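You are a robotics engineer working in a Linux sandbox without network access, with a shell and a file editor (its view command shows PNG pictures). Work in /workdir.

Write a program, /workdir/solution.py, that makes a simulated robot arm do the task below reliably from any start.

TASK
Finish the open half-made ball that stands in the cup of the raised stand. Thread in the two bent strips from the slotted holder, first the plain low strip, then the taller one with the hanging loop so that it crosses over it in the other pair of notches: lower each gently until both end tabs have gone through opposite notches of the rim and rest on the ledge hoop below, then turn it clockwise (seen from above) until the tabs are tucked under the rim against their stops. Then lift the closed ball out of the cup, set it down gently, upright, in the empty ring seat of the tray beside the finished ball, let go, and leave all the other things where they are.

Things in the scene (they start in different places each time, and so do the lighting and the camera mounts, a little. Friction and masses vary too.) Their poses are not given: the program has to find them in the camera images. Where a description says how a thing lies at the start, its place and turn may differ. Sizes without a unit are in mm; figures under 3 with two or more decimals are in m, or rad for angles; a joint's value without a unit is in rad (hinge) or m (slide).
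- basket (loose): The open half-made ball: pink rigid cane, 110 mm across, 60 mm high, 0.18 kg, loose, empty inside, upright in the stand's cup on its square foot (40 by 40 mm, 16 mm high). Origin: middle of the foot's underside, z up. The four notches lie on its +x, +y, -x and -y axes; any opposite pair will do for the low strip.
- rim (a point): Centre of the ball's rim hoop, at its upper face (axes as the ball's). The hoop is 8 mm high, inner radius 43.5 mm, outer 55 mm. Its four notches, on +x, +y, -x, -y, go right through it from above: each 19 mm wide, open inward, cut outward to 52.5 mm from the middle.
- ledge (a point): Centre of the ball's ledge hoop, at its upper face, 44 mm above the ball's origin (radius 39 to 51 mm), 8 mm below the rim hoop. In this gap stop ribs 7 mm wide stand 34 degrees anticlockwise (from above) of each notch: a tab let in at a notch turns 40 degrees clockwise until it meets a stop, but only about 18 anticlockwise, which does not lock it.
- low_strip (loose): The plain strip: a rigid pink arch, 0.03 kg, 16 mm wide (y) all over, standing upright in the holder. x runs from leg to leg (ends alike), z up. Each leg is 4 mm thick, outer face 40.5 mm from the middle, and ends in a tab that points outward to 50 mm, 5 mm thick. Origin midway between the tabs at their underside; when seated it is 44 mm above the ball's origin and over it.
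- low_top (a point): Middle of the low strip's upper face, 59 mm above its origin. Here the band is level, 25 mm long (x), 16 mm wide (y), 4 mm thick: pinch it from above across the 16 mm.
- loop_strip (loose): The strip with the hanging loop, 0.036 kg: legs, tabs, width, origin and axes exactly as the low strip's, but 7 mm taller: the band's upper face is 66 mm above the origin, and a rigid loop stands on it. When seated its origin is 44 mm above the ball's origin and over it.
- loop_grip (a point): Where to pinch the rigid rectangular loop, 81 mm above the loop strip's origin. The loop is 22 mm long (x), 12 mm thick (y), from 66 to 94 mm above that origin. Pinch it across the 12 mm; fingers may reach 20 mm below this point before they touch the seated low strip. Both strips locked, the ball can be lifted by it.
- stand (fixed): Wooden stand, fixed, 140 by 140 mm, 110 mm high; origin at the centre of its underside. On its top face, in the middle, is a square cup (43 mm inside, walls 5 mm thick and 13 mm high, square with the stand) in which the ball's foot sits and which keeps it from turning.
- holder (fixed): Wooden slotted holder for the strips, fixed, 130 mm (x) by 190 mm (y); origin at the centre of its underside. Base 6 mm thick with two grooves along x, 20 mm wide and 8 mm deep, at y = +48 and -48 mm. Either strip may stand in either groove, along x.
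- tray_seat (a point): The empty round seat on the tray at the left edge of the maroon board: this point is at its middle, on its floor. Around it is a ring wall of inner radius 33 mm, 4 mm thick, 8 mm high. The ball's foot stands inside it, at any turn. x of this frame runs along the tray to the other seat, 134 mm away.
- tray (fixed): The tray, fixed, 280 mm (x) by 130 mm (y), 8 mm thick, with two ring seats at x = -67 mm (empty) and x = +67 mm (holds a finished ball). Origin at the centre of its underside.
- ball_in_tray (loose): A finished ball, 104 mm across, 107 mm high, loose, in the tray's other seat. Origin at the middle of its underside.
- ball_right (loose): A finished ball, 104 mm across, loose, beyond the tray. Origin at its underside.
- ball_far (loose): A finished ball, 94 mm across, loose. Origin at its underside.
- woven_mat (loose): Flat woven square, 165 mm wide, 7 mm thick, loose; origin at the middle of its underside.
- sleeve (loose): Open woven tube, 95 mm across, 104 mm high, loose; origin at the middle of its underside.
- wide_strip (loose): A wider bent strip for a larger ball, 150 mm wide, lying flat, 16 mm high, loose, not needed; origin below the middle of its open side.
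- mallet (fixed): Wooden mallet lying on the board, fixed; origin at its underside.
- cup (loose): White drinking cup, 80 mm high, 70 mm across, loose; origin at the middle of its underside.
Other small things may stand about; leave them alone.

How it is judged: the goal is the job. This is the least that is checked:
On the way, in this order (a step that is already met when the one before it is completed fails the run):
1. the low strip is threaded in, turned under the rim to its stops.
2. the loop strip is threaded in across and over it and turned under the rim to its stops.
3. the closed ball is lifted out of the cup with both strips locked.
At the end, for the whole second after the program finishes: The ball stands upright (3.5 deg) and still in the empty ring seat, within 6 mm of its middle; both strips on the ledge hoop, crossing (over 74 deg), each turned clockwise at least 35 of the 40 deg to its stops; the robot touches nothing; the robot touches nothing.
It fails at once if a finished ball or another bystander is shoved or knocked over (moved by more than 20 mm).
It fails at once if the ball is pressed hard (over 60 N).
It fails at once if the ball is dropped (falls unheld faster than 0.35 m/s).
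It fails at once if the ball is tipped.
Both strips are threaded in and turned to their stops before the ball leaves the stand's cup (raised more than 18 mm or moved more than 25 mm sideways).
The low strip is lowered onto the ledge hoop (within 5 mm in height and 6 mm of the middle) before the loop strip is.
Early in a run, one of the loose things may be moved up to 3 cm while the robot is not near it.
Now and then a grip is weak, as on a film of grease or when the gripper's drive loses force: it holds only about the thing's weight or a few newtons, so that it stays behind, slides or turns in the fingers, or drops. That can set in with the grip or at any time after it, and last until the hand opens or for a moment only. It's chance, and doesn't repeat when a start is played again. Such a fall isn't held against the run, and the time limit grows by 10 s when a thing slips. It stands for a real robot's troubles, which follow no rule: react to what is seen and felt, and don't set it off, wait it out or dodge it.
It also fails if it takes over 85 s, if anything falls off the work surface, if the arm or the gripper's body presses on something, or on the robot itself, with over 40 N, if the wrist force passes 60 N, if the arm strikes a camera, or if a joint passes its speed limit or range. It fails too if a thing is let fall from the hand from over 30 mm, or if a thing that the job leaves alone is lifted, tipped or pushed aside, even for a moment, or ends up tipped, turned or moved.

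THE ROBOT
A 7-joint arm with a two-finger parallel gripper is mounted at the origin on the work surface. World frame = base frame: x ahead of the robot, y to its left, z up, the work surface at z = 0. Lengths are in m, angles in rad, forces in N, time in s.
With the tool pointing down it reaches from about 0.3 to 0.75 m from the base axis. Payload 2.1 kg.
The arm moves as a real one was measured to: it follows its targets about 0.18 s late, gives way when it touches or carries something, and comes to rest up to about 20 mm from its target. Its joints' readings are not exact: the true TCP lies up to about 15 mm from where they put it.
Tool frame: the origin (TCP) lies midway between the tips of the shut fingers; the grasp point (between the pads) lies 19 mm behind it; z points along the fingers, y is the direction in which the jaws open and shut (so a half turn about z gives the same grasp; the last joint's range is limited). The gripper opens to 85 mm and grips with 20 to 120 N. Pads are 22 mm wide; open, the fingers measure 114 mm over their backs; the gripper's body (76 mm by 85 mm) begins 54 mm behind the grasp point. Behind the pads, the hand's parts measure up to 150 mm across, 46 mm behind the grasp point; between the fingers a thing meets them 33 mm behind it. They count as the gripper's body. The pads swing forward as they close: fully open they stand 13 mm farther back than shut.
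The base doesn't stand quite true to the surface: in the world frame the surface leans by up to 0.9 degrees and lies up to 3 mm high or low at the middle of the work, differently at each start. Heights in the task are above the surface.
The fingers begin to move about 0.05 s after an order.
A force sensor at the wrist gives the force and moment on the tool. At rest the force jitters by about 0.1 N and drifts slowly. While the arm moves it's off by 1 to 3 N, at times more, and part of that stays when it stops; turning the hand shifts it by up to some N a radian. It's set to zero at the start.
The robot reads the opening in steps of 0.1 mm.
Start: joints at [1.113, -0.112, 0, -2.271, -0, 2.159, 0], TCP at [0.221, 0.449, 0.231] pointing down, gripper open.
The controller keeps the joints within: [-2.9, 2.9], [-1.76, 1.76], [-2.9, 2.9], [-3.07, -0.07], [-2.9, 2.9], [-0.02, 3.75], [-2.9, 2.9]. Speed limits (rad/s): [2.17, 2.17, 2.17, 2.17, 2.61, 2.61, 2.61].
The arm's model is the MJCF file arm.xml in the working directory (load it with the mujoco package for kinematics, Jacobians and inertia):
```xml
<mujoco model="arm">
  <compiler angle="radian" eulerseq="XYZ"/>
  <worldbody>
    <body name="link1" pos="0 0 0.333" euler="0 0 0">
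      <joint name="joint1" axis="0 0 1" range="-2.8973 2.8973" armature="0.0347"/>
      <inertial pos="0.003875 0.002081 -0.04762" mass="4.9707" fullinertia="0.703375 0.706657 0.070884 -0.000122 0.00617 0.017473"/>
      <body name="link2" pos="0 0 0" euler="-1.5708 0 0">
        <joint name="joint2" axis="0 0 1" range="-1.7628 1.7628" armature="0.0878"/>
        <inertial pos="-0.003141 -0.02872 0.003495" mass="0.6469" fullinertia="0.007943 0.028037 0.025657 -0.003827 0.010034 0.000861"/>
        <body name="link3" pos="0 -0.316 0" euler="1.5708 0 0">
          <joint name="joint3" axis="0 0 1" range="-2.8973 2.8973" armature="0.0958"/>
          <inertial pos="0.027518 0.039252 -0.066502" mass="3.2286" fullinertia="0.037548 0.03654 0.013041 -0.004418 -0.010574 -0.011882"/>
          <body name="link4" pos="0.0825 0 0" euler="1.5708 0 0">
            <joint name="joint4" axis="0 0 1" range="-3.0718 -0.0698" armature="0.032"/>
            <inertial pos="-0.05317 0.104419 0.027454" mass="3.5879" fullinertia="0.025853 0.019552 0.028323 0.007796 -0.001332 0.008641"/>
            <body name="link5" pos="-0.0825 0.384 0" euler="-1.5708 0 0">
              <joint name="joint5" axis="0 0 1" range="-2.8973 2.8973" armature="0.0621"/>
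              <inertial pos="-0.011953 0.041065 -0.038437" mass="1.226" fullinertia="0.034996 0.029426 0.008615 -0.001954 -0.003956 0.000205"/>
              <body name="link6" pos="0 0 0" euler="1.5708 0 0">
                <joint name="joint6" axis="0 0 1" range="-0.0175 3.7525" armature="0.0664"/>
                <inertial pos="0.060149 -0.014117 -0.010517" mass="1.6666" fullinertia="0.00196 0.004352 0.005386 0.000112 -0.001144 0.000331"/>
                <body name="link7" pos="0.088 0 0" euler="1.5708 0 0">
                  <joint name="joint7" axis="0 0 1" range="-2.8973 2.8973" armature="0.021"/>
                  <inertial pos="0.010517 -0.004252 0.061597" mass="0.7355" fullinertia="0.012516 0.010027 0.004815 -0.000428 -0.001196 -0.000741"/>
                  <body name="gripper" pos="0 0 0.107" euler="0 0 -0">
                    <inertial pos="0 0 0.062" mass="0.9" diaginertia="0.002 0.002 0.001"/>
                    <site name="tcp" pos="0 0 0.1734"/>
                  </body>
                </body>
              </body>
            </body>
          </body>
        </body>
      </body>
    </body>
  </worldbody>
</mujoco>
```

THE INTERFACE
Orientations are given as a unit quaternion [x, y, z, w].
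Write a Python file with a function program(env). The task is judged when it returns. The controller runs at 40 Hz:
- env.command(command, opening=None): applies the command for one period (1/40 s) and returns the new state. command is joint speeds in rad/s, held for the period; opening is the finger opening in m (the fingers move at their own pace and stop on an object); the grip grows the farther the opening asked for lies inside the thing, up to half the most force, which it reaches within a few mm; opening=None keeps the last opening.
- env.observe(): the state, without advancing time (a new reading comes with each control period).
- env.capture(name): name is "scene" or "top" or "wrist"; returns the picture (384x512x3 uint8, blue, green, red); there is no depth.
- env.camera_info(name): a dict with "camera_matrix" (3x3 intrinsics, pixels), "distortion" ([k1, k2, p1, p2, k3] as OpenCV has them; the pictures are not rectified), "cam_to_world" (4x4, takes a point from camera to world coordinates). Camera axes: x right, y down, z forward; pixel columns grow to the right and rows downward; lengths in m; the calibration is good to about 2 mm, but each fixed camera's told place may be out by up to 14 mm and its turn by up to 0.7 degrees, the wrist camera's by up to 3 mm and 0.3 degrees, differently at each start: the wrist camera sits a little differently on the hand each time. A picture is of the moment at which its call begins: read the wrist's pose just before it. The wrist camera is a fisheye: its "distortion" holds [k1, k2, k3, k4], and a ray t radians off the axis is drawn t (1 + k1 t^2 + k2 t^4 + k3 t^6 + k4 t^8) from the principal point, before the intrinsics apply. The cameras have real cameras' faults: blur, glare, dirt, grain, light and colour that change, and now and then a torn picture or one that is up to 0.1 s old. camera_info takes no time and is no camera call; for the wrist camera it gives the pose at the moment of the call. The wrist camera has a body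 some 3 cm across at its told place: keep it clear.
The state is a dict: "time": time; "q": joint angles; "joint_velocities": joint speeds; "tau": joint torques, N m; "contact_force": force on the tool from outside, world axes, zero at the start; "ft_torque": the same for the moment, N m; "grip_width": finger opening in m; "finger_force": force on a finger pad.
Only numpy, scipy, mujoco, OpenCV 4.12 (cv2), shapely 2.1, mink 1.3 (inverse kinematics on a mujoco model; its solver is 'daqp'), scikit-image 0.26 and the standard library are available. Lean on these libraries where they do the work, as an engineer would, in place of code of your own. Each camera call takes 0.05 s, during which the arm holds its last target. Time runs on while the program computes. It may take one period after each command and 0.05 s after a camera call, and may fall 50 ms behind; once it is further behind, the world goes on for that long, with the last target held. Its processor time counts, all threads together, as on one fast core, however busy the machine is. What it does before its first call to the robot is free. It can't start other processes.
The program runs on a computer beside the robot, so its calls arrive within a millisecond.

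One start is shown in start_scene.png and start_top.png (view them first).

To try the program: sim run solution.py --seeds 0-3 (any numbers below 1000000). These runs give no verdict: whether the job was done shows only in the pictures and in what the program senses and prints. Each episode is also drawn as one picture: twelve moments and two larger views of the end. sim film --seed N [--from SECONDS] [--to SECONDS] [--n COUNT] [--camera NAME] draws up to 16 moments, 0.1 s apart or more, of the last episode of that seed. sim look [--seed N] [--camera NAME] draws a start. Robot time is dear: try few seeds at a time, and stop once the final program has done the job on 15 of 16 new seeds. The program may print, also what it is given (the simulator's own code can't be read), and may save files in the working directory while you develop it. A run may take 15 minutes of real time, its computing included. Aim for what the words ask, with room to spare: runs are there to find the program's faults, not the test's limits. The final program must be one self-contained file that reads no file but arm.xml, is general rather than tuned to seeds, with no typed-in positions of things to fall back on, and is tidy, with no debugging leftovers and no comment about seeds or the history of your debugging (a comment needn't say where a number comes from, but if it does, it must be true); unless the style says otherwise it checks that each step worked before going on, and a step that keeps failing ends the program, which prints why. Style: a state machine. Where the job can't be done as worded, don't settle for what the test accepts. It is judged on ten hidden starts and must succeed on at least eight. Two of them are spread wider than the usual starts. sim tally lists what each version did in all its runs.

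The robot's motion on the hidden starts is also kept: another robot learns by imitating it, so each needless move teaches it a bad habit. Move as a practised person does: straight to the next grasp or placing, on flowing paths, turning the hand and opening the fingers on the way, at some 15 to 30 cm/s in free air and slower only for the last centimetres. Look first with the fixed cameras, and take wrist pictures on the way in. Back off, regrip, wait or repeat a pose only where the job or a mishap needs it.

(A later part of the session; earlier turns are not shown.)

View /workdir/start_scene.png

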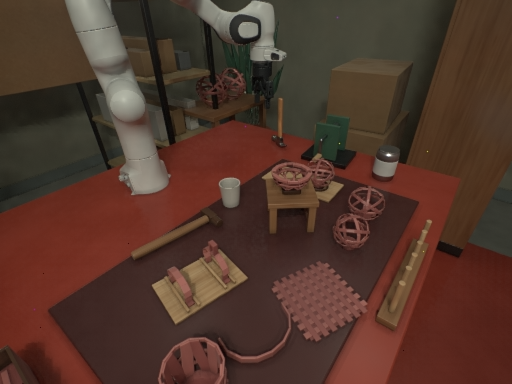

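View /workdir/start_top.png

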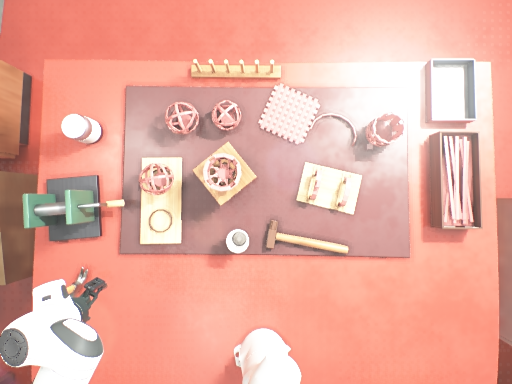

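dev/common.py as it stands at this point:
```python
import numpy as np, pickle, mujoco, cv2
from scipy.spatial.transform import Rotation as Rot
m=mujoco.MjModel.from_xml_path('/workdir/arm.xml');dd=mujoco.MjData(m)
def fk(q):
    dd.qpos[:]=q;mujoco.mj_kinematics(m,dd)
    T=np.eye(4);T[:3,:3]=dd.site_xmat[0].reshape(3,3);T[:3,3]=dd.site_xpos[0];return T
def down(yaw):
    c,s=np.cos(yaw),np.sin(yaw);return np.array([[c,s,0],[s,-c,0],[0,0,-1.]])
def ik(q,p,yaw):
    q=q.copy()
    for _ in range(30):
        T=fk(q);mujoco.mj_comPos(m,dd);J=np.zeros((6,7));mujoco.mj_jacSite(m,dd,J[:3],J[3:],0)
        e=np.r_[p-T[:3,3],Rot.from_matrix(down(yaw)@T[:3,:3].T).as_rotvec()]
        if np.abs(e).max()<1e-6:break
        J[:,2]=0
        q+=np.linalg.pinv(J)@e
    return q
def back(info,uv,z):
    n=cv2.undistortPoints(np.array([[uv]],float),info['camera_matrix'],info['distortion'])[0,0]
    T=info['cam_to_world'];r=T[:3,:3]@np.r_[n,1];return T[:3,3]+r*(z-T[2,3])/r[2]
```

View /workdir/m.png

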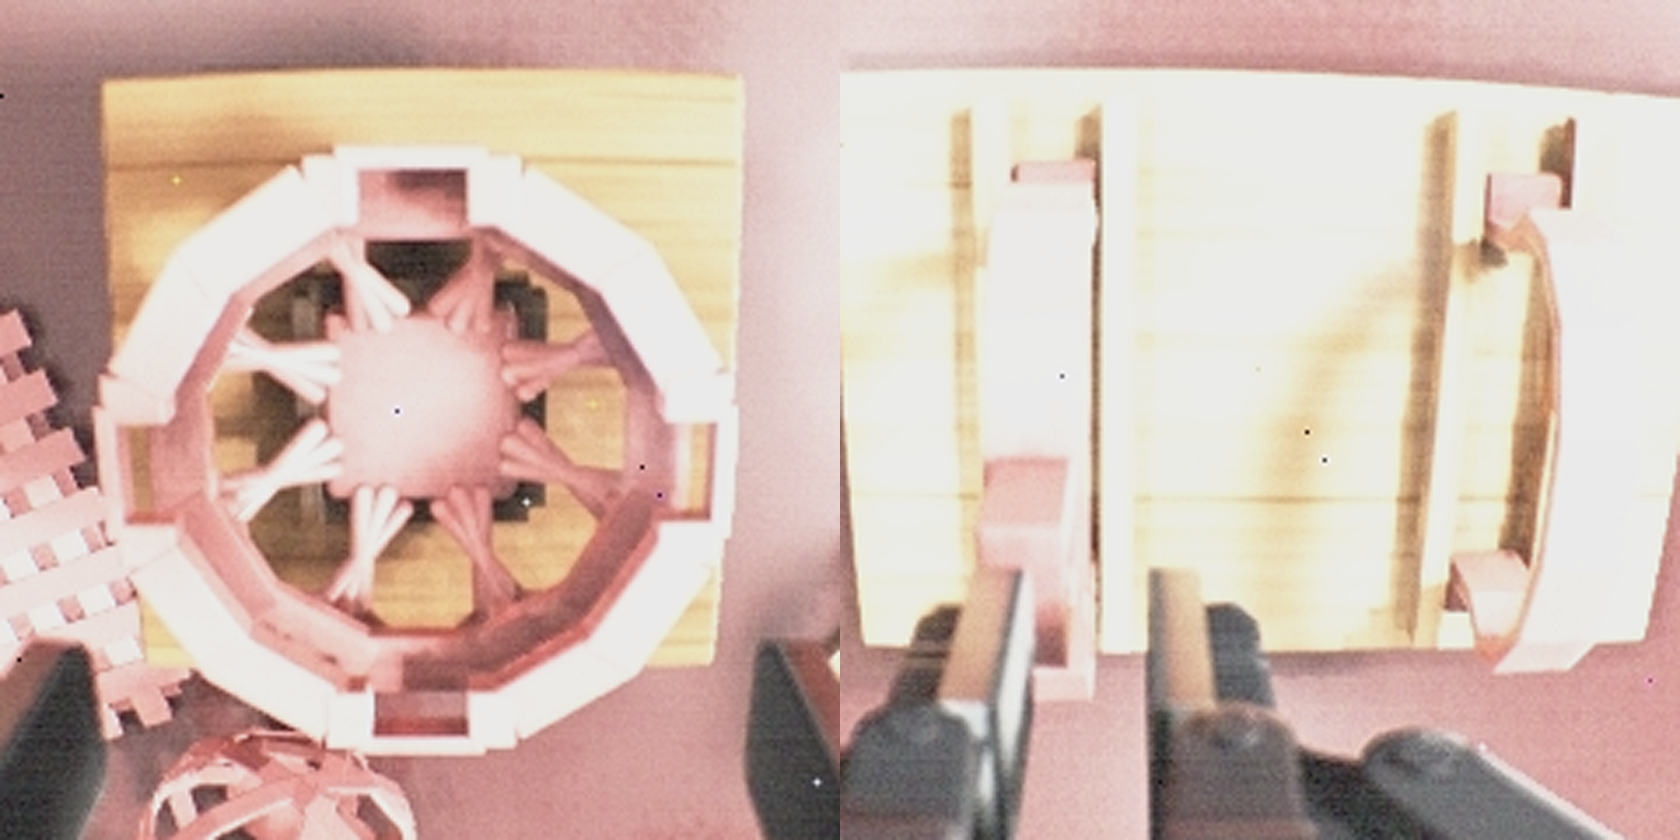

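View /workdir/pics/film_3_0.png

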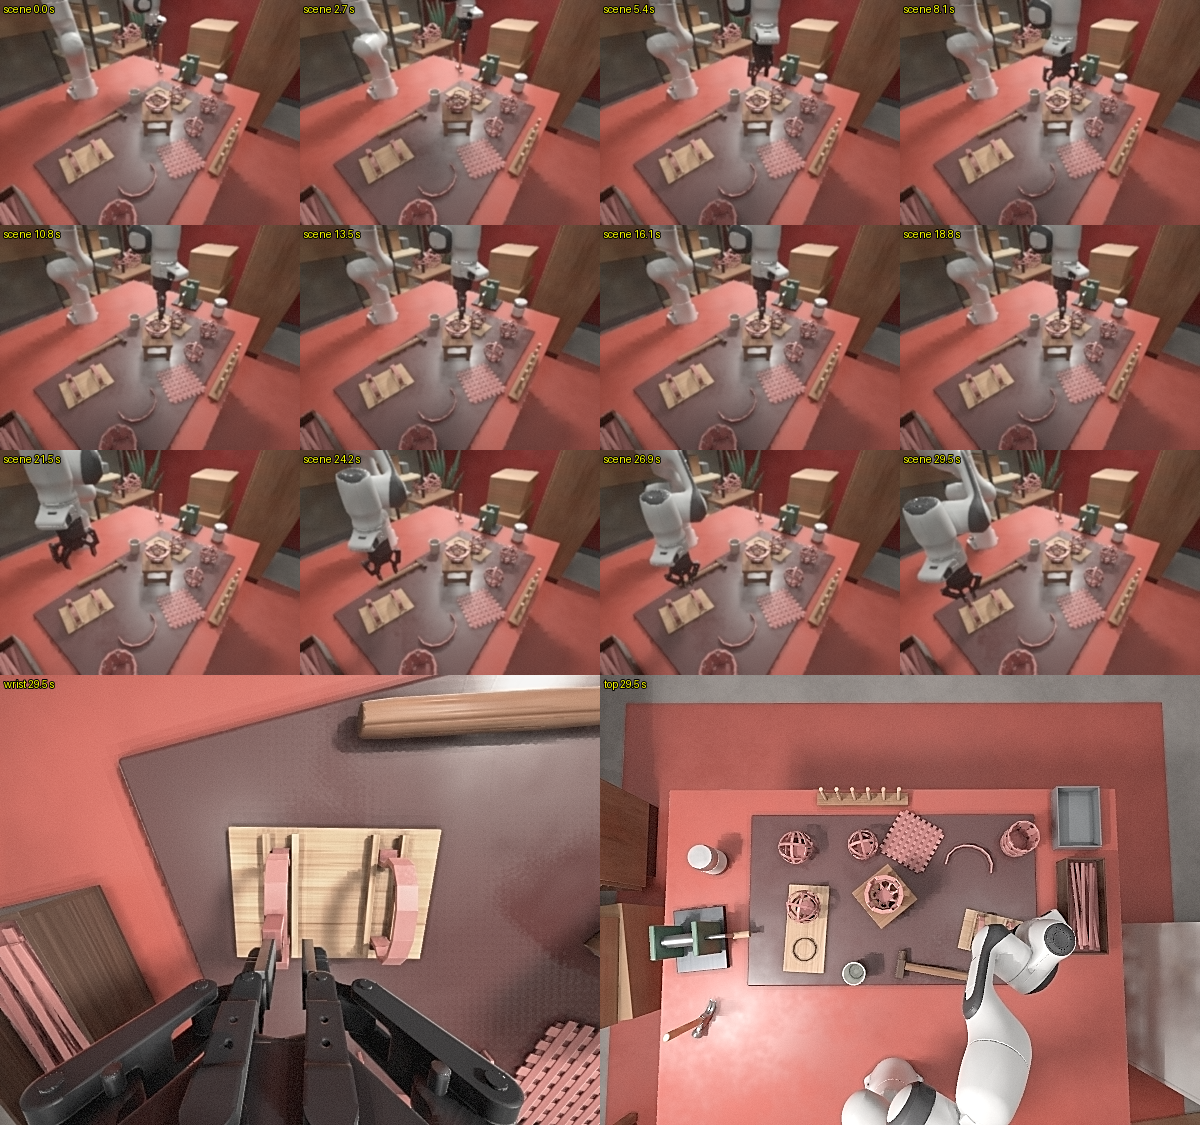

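```bash
cd /workdir; cat > dev/an2.py <<'E'
import sys;sys.path.insert(0,'dev')
from common import *
np.set_printoptions(precision=3,suppress=True,linewidth=200)
log,pics=pickle.load(open('data/p1.pkl','rb'))
t=np.array([s['time'] for _,s in log]);QT=np.array([q for q,_ in log]);Q=np.array([s['q'] for _,s in log]);V=np.array([s['joint_velocities'] for _,s in log]);TAU=np.array([s['tau'] for _,s in log])
G=[];M=[]
for q,v in zip(Q,V):
    dd.qpos[:]=q;dd.qvel[:]=v;mujoco.mj_forward(m,dd);G.append(dd.qfrc_bias.copy());A=np.zeros((7,7));mujoco.mj_fullM(m,dd,A) if False else None
G=np.array(G)
A=np.gradient(V,t,axis=0)
for j in [0,1,2,3,5,6]:
  for d in [0,.0125,.025,.0375,.05,.075]:
    qt=np.interp(t-d,t,QT[:,j]);vt=np.gradient(qt,t)
    X=np.c_[qt-Q[:,j],V[:,j],vt,np.ones(len(t)),G[:,j]];y=TAU[:,j]-G[:,j]
    c=np.linalg.lstsq(X,y,rcond=None)[0]
    mv=np.abs(V[:,j])>.01
    X2=np.c_[V[:,j],np.sign(V[:,j]),A[:,j],np.ones(len(t))][mv];y2=(qt-Q[:,j])[mv]
    c2=np.linalg.lstsq(X2,y2,rcond=None)[0] 
    print(j,d,c,round(np.std(y-X@c),3),'|',c2*1e3,round(np.std(y2-X2@c2)*1e3,2))
print(np.c_[t,QT[:,6],Q[:,6],V[:,6],TAU[:,6]][254:275])
print(np.c_[t,QT[:,0]*1e3,Q[:,0]*1e3,V[:,0]*1e3,TAU[:,0]][706:736])
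E
python dev/an2.py
```

```text
0 0 [109.865 -14.555  -2.249   0.162  -1.313] 0.229 | [156.62    6.13   16.454  -6.877] 2.03
0 0.0125 [110.759 -14.452  -1.119   0.168  -1.322] 0.229 | [146.569   5.798  14.662  -6.515] 1.84
0 0.025 [111.047 -14.485   0.253   0.169  -1.327] 0.229 | [136.517   5.466  12.87   -6.154] 1.71
0 0.0375 [111.216 -14.513   1.644   0.17   -1.331] 0.229 | [125.961   5.201  11.308  -5.863] 1.64
0 0.05 [111.03  -14.77    3.305   0.168  -1.338] 0.229 | [115.405   4.936   9.747  -5.572] 1.62
0 0.075 [110.699 -15.76    7.083   0.165  -1.369] 0.23 | [93.422  4.517  7.116 -5.119] 1.67
1 0 [44.357 -5.816 -0.48  -2.149 -0.028] 0.501 | [230.269  12.308  24.096  -8.951] 11.51
1 0.0125 [44.604 -5.802 -0.025 -2.147 -0.028] 0.501 | [222.255  12.217  22.127  -9.092] 11.19
1 0.025 [44.797 -5.819  0.467 -2.142 -0.028] 0.501 | [214.241  12.125  20.159  -9.234] 10.89
1 0.0375 [45.03  -5.829  0.945 -2.137 -0.028] 0.501 | [205.371  12.059  18.291  -9.341] 10.63
1 0.05 [45.214 -5.874  1.458 -2.127 -0.028] 0.501 | [196.501  11.994  16.424  -9.448] 10.39
1 0.075 [45.612 -5.98   2.49  -2.102 -0.027] 0.503 | [177.152  11.91   12.947  -9.596] 9.99
2 0 [109.961  78.066   0.     -0.768   0.713] 0.658 | [205.926   2.508   4.448   2.508] 0.81
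2 0.0125 [109.961  78.066   0.     -0.768   0.713] 0.658 | [205.926   2.508   4.448   2.508] 0.81
2 0.025 [109.961  78.066   0.     -0.768   0.713] 0.658 | [205.926   2.508   4.448   2.508] 0.81
2 0.0375 [109.961  78.066   0.     -0.768   0.713] 0.658 | [205.926   2.508   4.448   2.508] 0.81
2 0.05 [109.961  78.066   0.     -0.768   0.713] 0.658 | [205.926   2.508   4.448   2.508] 0.81
2 0.075 [109.961  78.066   0.     -0.768   0.713] 0.658 | [205.926   2.508   4.448   2.508] 0.81
3 0 [35.196 -6.729  0.444 -1.739  0.109] 0.348 | [217.164  19.534  16.11    4.556] 11.38
3 0.0125 [35.157 -6.761  0.922 -1.745  0.109] 0.348 | [209.213  18.969  13.872   4.379] 11.27
3 0.025 [35.132 -6.85   1.432 -1.75   0.109] 0.348 | [201.261  18.403  11.635   4.202] 11.18
3 0.0375 [35.105 -6.954  1.956 -1.756  0.109] 0.347 | [192.315  17.915   9.531   4.055] 11.12
3 0.05 [35.098 -7.124  2.519 -1.762  0.11 ] 0.347 | [183.368  17.427   7.427   3.908] 11.09
3 0.075 [35.098 -7.59   3.741 -1.773  0.11 ] 0.346 | [163.611  16.597   3.552   3.672] 11.07
5 0 [23.25  -2.219 -2.192  2.944 -1.111] 0.104 | [155.913  25.917  13.727  -6.763] 5.06
5 0.0125 [23.429 -2.1   -2.032  2.726 -1.022] 0.103 | [146.715  25.756  12.179  -6.808] 4.78
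5 0.025 [23.569 -1.996 -1.848  2.553 -0.951] 0.102 | [137.517  25.595  10.63   -6.854] 4.53
5 0.0375 [23.693 -1.879 -1.67   2.4   -0.889] 0.101 | [127.563  25.461   9.183  -6.896] 4.33
5 0.05 [23.787 -1.783 -1.467  2.283 -0.841] 0.1 | [117.61   25.327   7.735  -6.937] 4.16
5 0.075 [23.928 -1.598 -1.044  2.108 -0.77 ] 0.099 | [96.328 25.104  5.093 -7.013] 3.93
6 0 [22.652 -2.926 -1.238 -0.024 -1.532] 0.082 | [180.758  23.703  11.553   1.792] 4.13
6 0.0125 [22.667 -2.835 -1.037 -0.024 -1.63 ] 0.08 | [169.39   23.417   9.528   1.928] 3.87
6 0.025 [22.673 -2.775 -0.807 -0.024 -1.687] 0.079 | [158.022  23.132   7.502   2.065] 3.72
6 0.0375 [22.677 -2.704 -0.587 -0.024 -1.801] 0.079 | [146.187  22.973   5.714   2.149] 3.67
6 0.05 [22.678 -2.674 -0.331 -0.024 -1.894] 0.079 | [134.353  22.814   3.925   2.234] 3.69
6 0.075 [22.684 -2.653  0.215 -0.024 -2.143] 0.078 | [109.878  22.71    0.868   2.32 ] 3.78
[[ 6.525  0.043  0.021  0.001  0.512]
 [ 6.55   0.043  0.021 -0.     0.518]
 [ 6.625  0.043  0.021 -0.001  0.519]
 [ 6.65   0.044  0.021  0.     0.511]
 [ 6.675  0.046  0.021  0.     0.516]
 [ 6.7    0.049  0.021  0.001  0.527]
 [ 6.725  0.055  0.021  0.007  0.526]
 [ 6.75   0.062  0.021  0.018  0.546]
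 [ 6.775  0.072  0.022  0.04   0.569]
 [ 6.8    0.084  0.023  0.072  0.579]
 [ 6.825  0.099  0.026  0.116  0.608]
 [ 6.85   0.116  0.029  0.168  0.636]
 [ 6.875  0.135  0.034  0.231  0.661]
 [ 6.9    0.157  0.041  0.303  0.67 ]
 [ 6.925  0.182  0.049  0.379  0.692]
 [ 6.95   0.208  0.06   0.46   0.69 ]
 [ 6.975  0.236  0.072  0.545  0.715]
 [ 7.     0.266  0.087  0.632  0.7  ]
 [ 7.025  0.296  0.104  0.716  0.717]
 [ 7.05   0.328  0.123  0.799  0.704]
 [ 7.075  0.361  0.144  0.877  0.692]]
[[17.975 43.327 49.44   0.598 -0.602]
 [18.    43.327 49.435  0.473 -0.583]
 [18.025 43.37  49.436 -0.418 -0.592]
 [18.05  43.626 49.442 -0.534 -0.597]
 [18.075 44.199 49.437 -0.258 -0.589]
 [18.1   45.095 49.444 -0.591 -0.577]
 [18.125 46.246 49.432 -0.411 -0.501]
 [18.15  47.538 49.439  0.56  -0.385]
 [18.175 48.829 49.431 -0.476 -0.209]
 [18.2   49.98  49.437 -0.097  0.007]
 [18.225 50.875 49.449  1.011  0.227]
 [18.25  51.447 49.512  4.046  0.376]
 [18.275 51.703 49.665  8.347  0.478]
 [18.3   51.746 49.939 14.236  0.467]
 [18.325 51.746 50.322 18.319  0.398]
 [18.35  51.746 50.803 20.508  0.274]
 [18.375 51.746 51.338 22.371  0.131]
 [18.4   51.746 51.907 22.418  0.013]
 [18.425 51.746 52.445 21.647 -0.063]
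 [18.45  51.746 52.952 18.736 -0.118]
 [18.475 51.746 53.384 15.181 -0.158]
 [18.5   51.746 53.746 12.903 -0.175]
 [18.525 51.746 54.027 10.093 -0.165]
 [18.55  51.746 54.247  6.201 -0.152]
 [18.575 51.746 54.385  4.291 -0.127]
 [18.6   51.746 54.465  1.243 -0.099]
 [18.625 51.746 54.475  0.116 -0.067]
 [18.65  51.746 54.477 -0.074 -0.058]
 [18.675 51.746 54.48   1.303 -0.075]
 [18.7   51.746 54.475  0.166 -0.069]]
```

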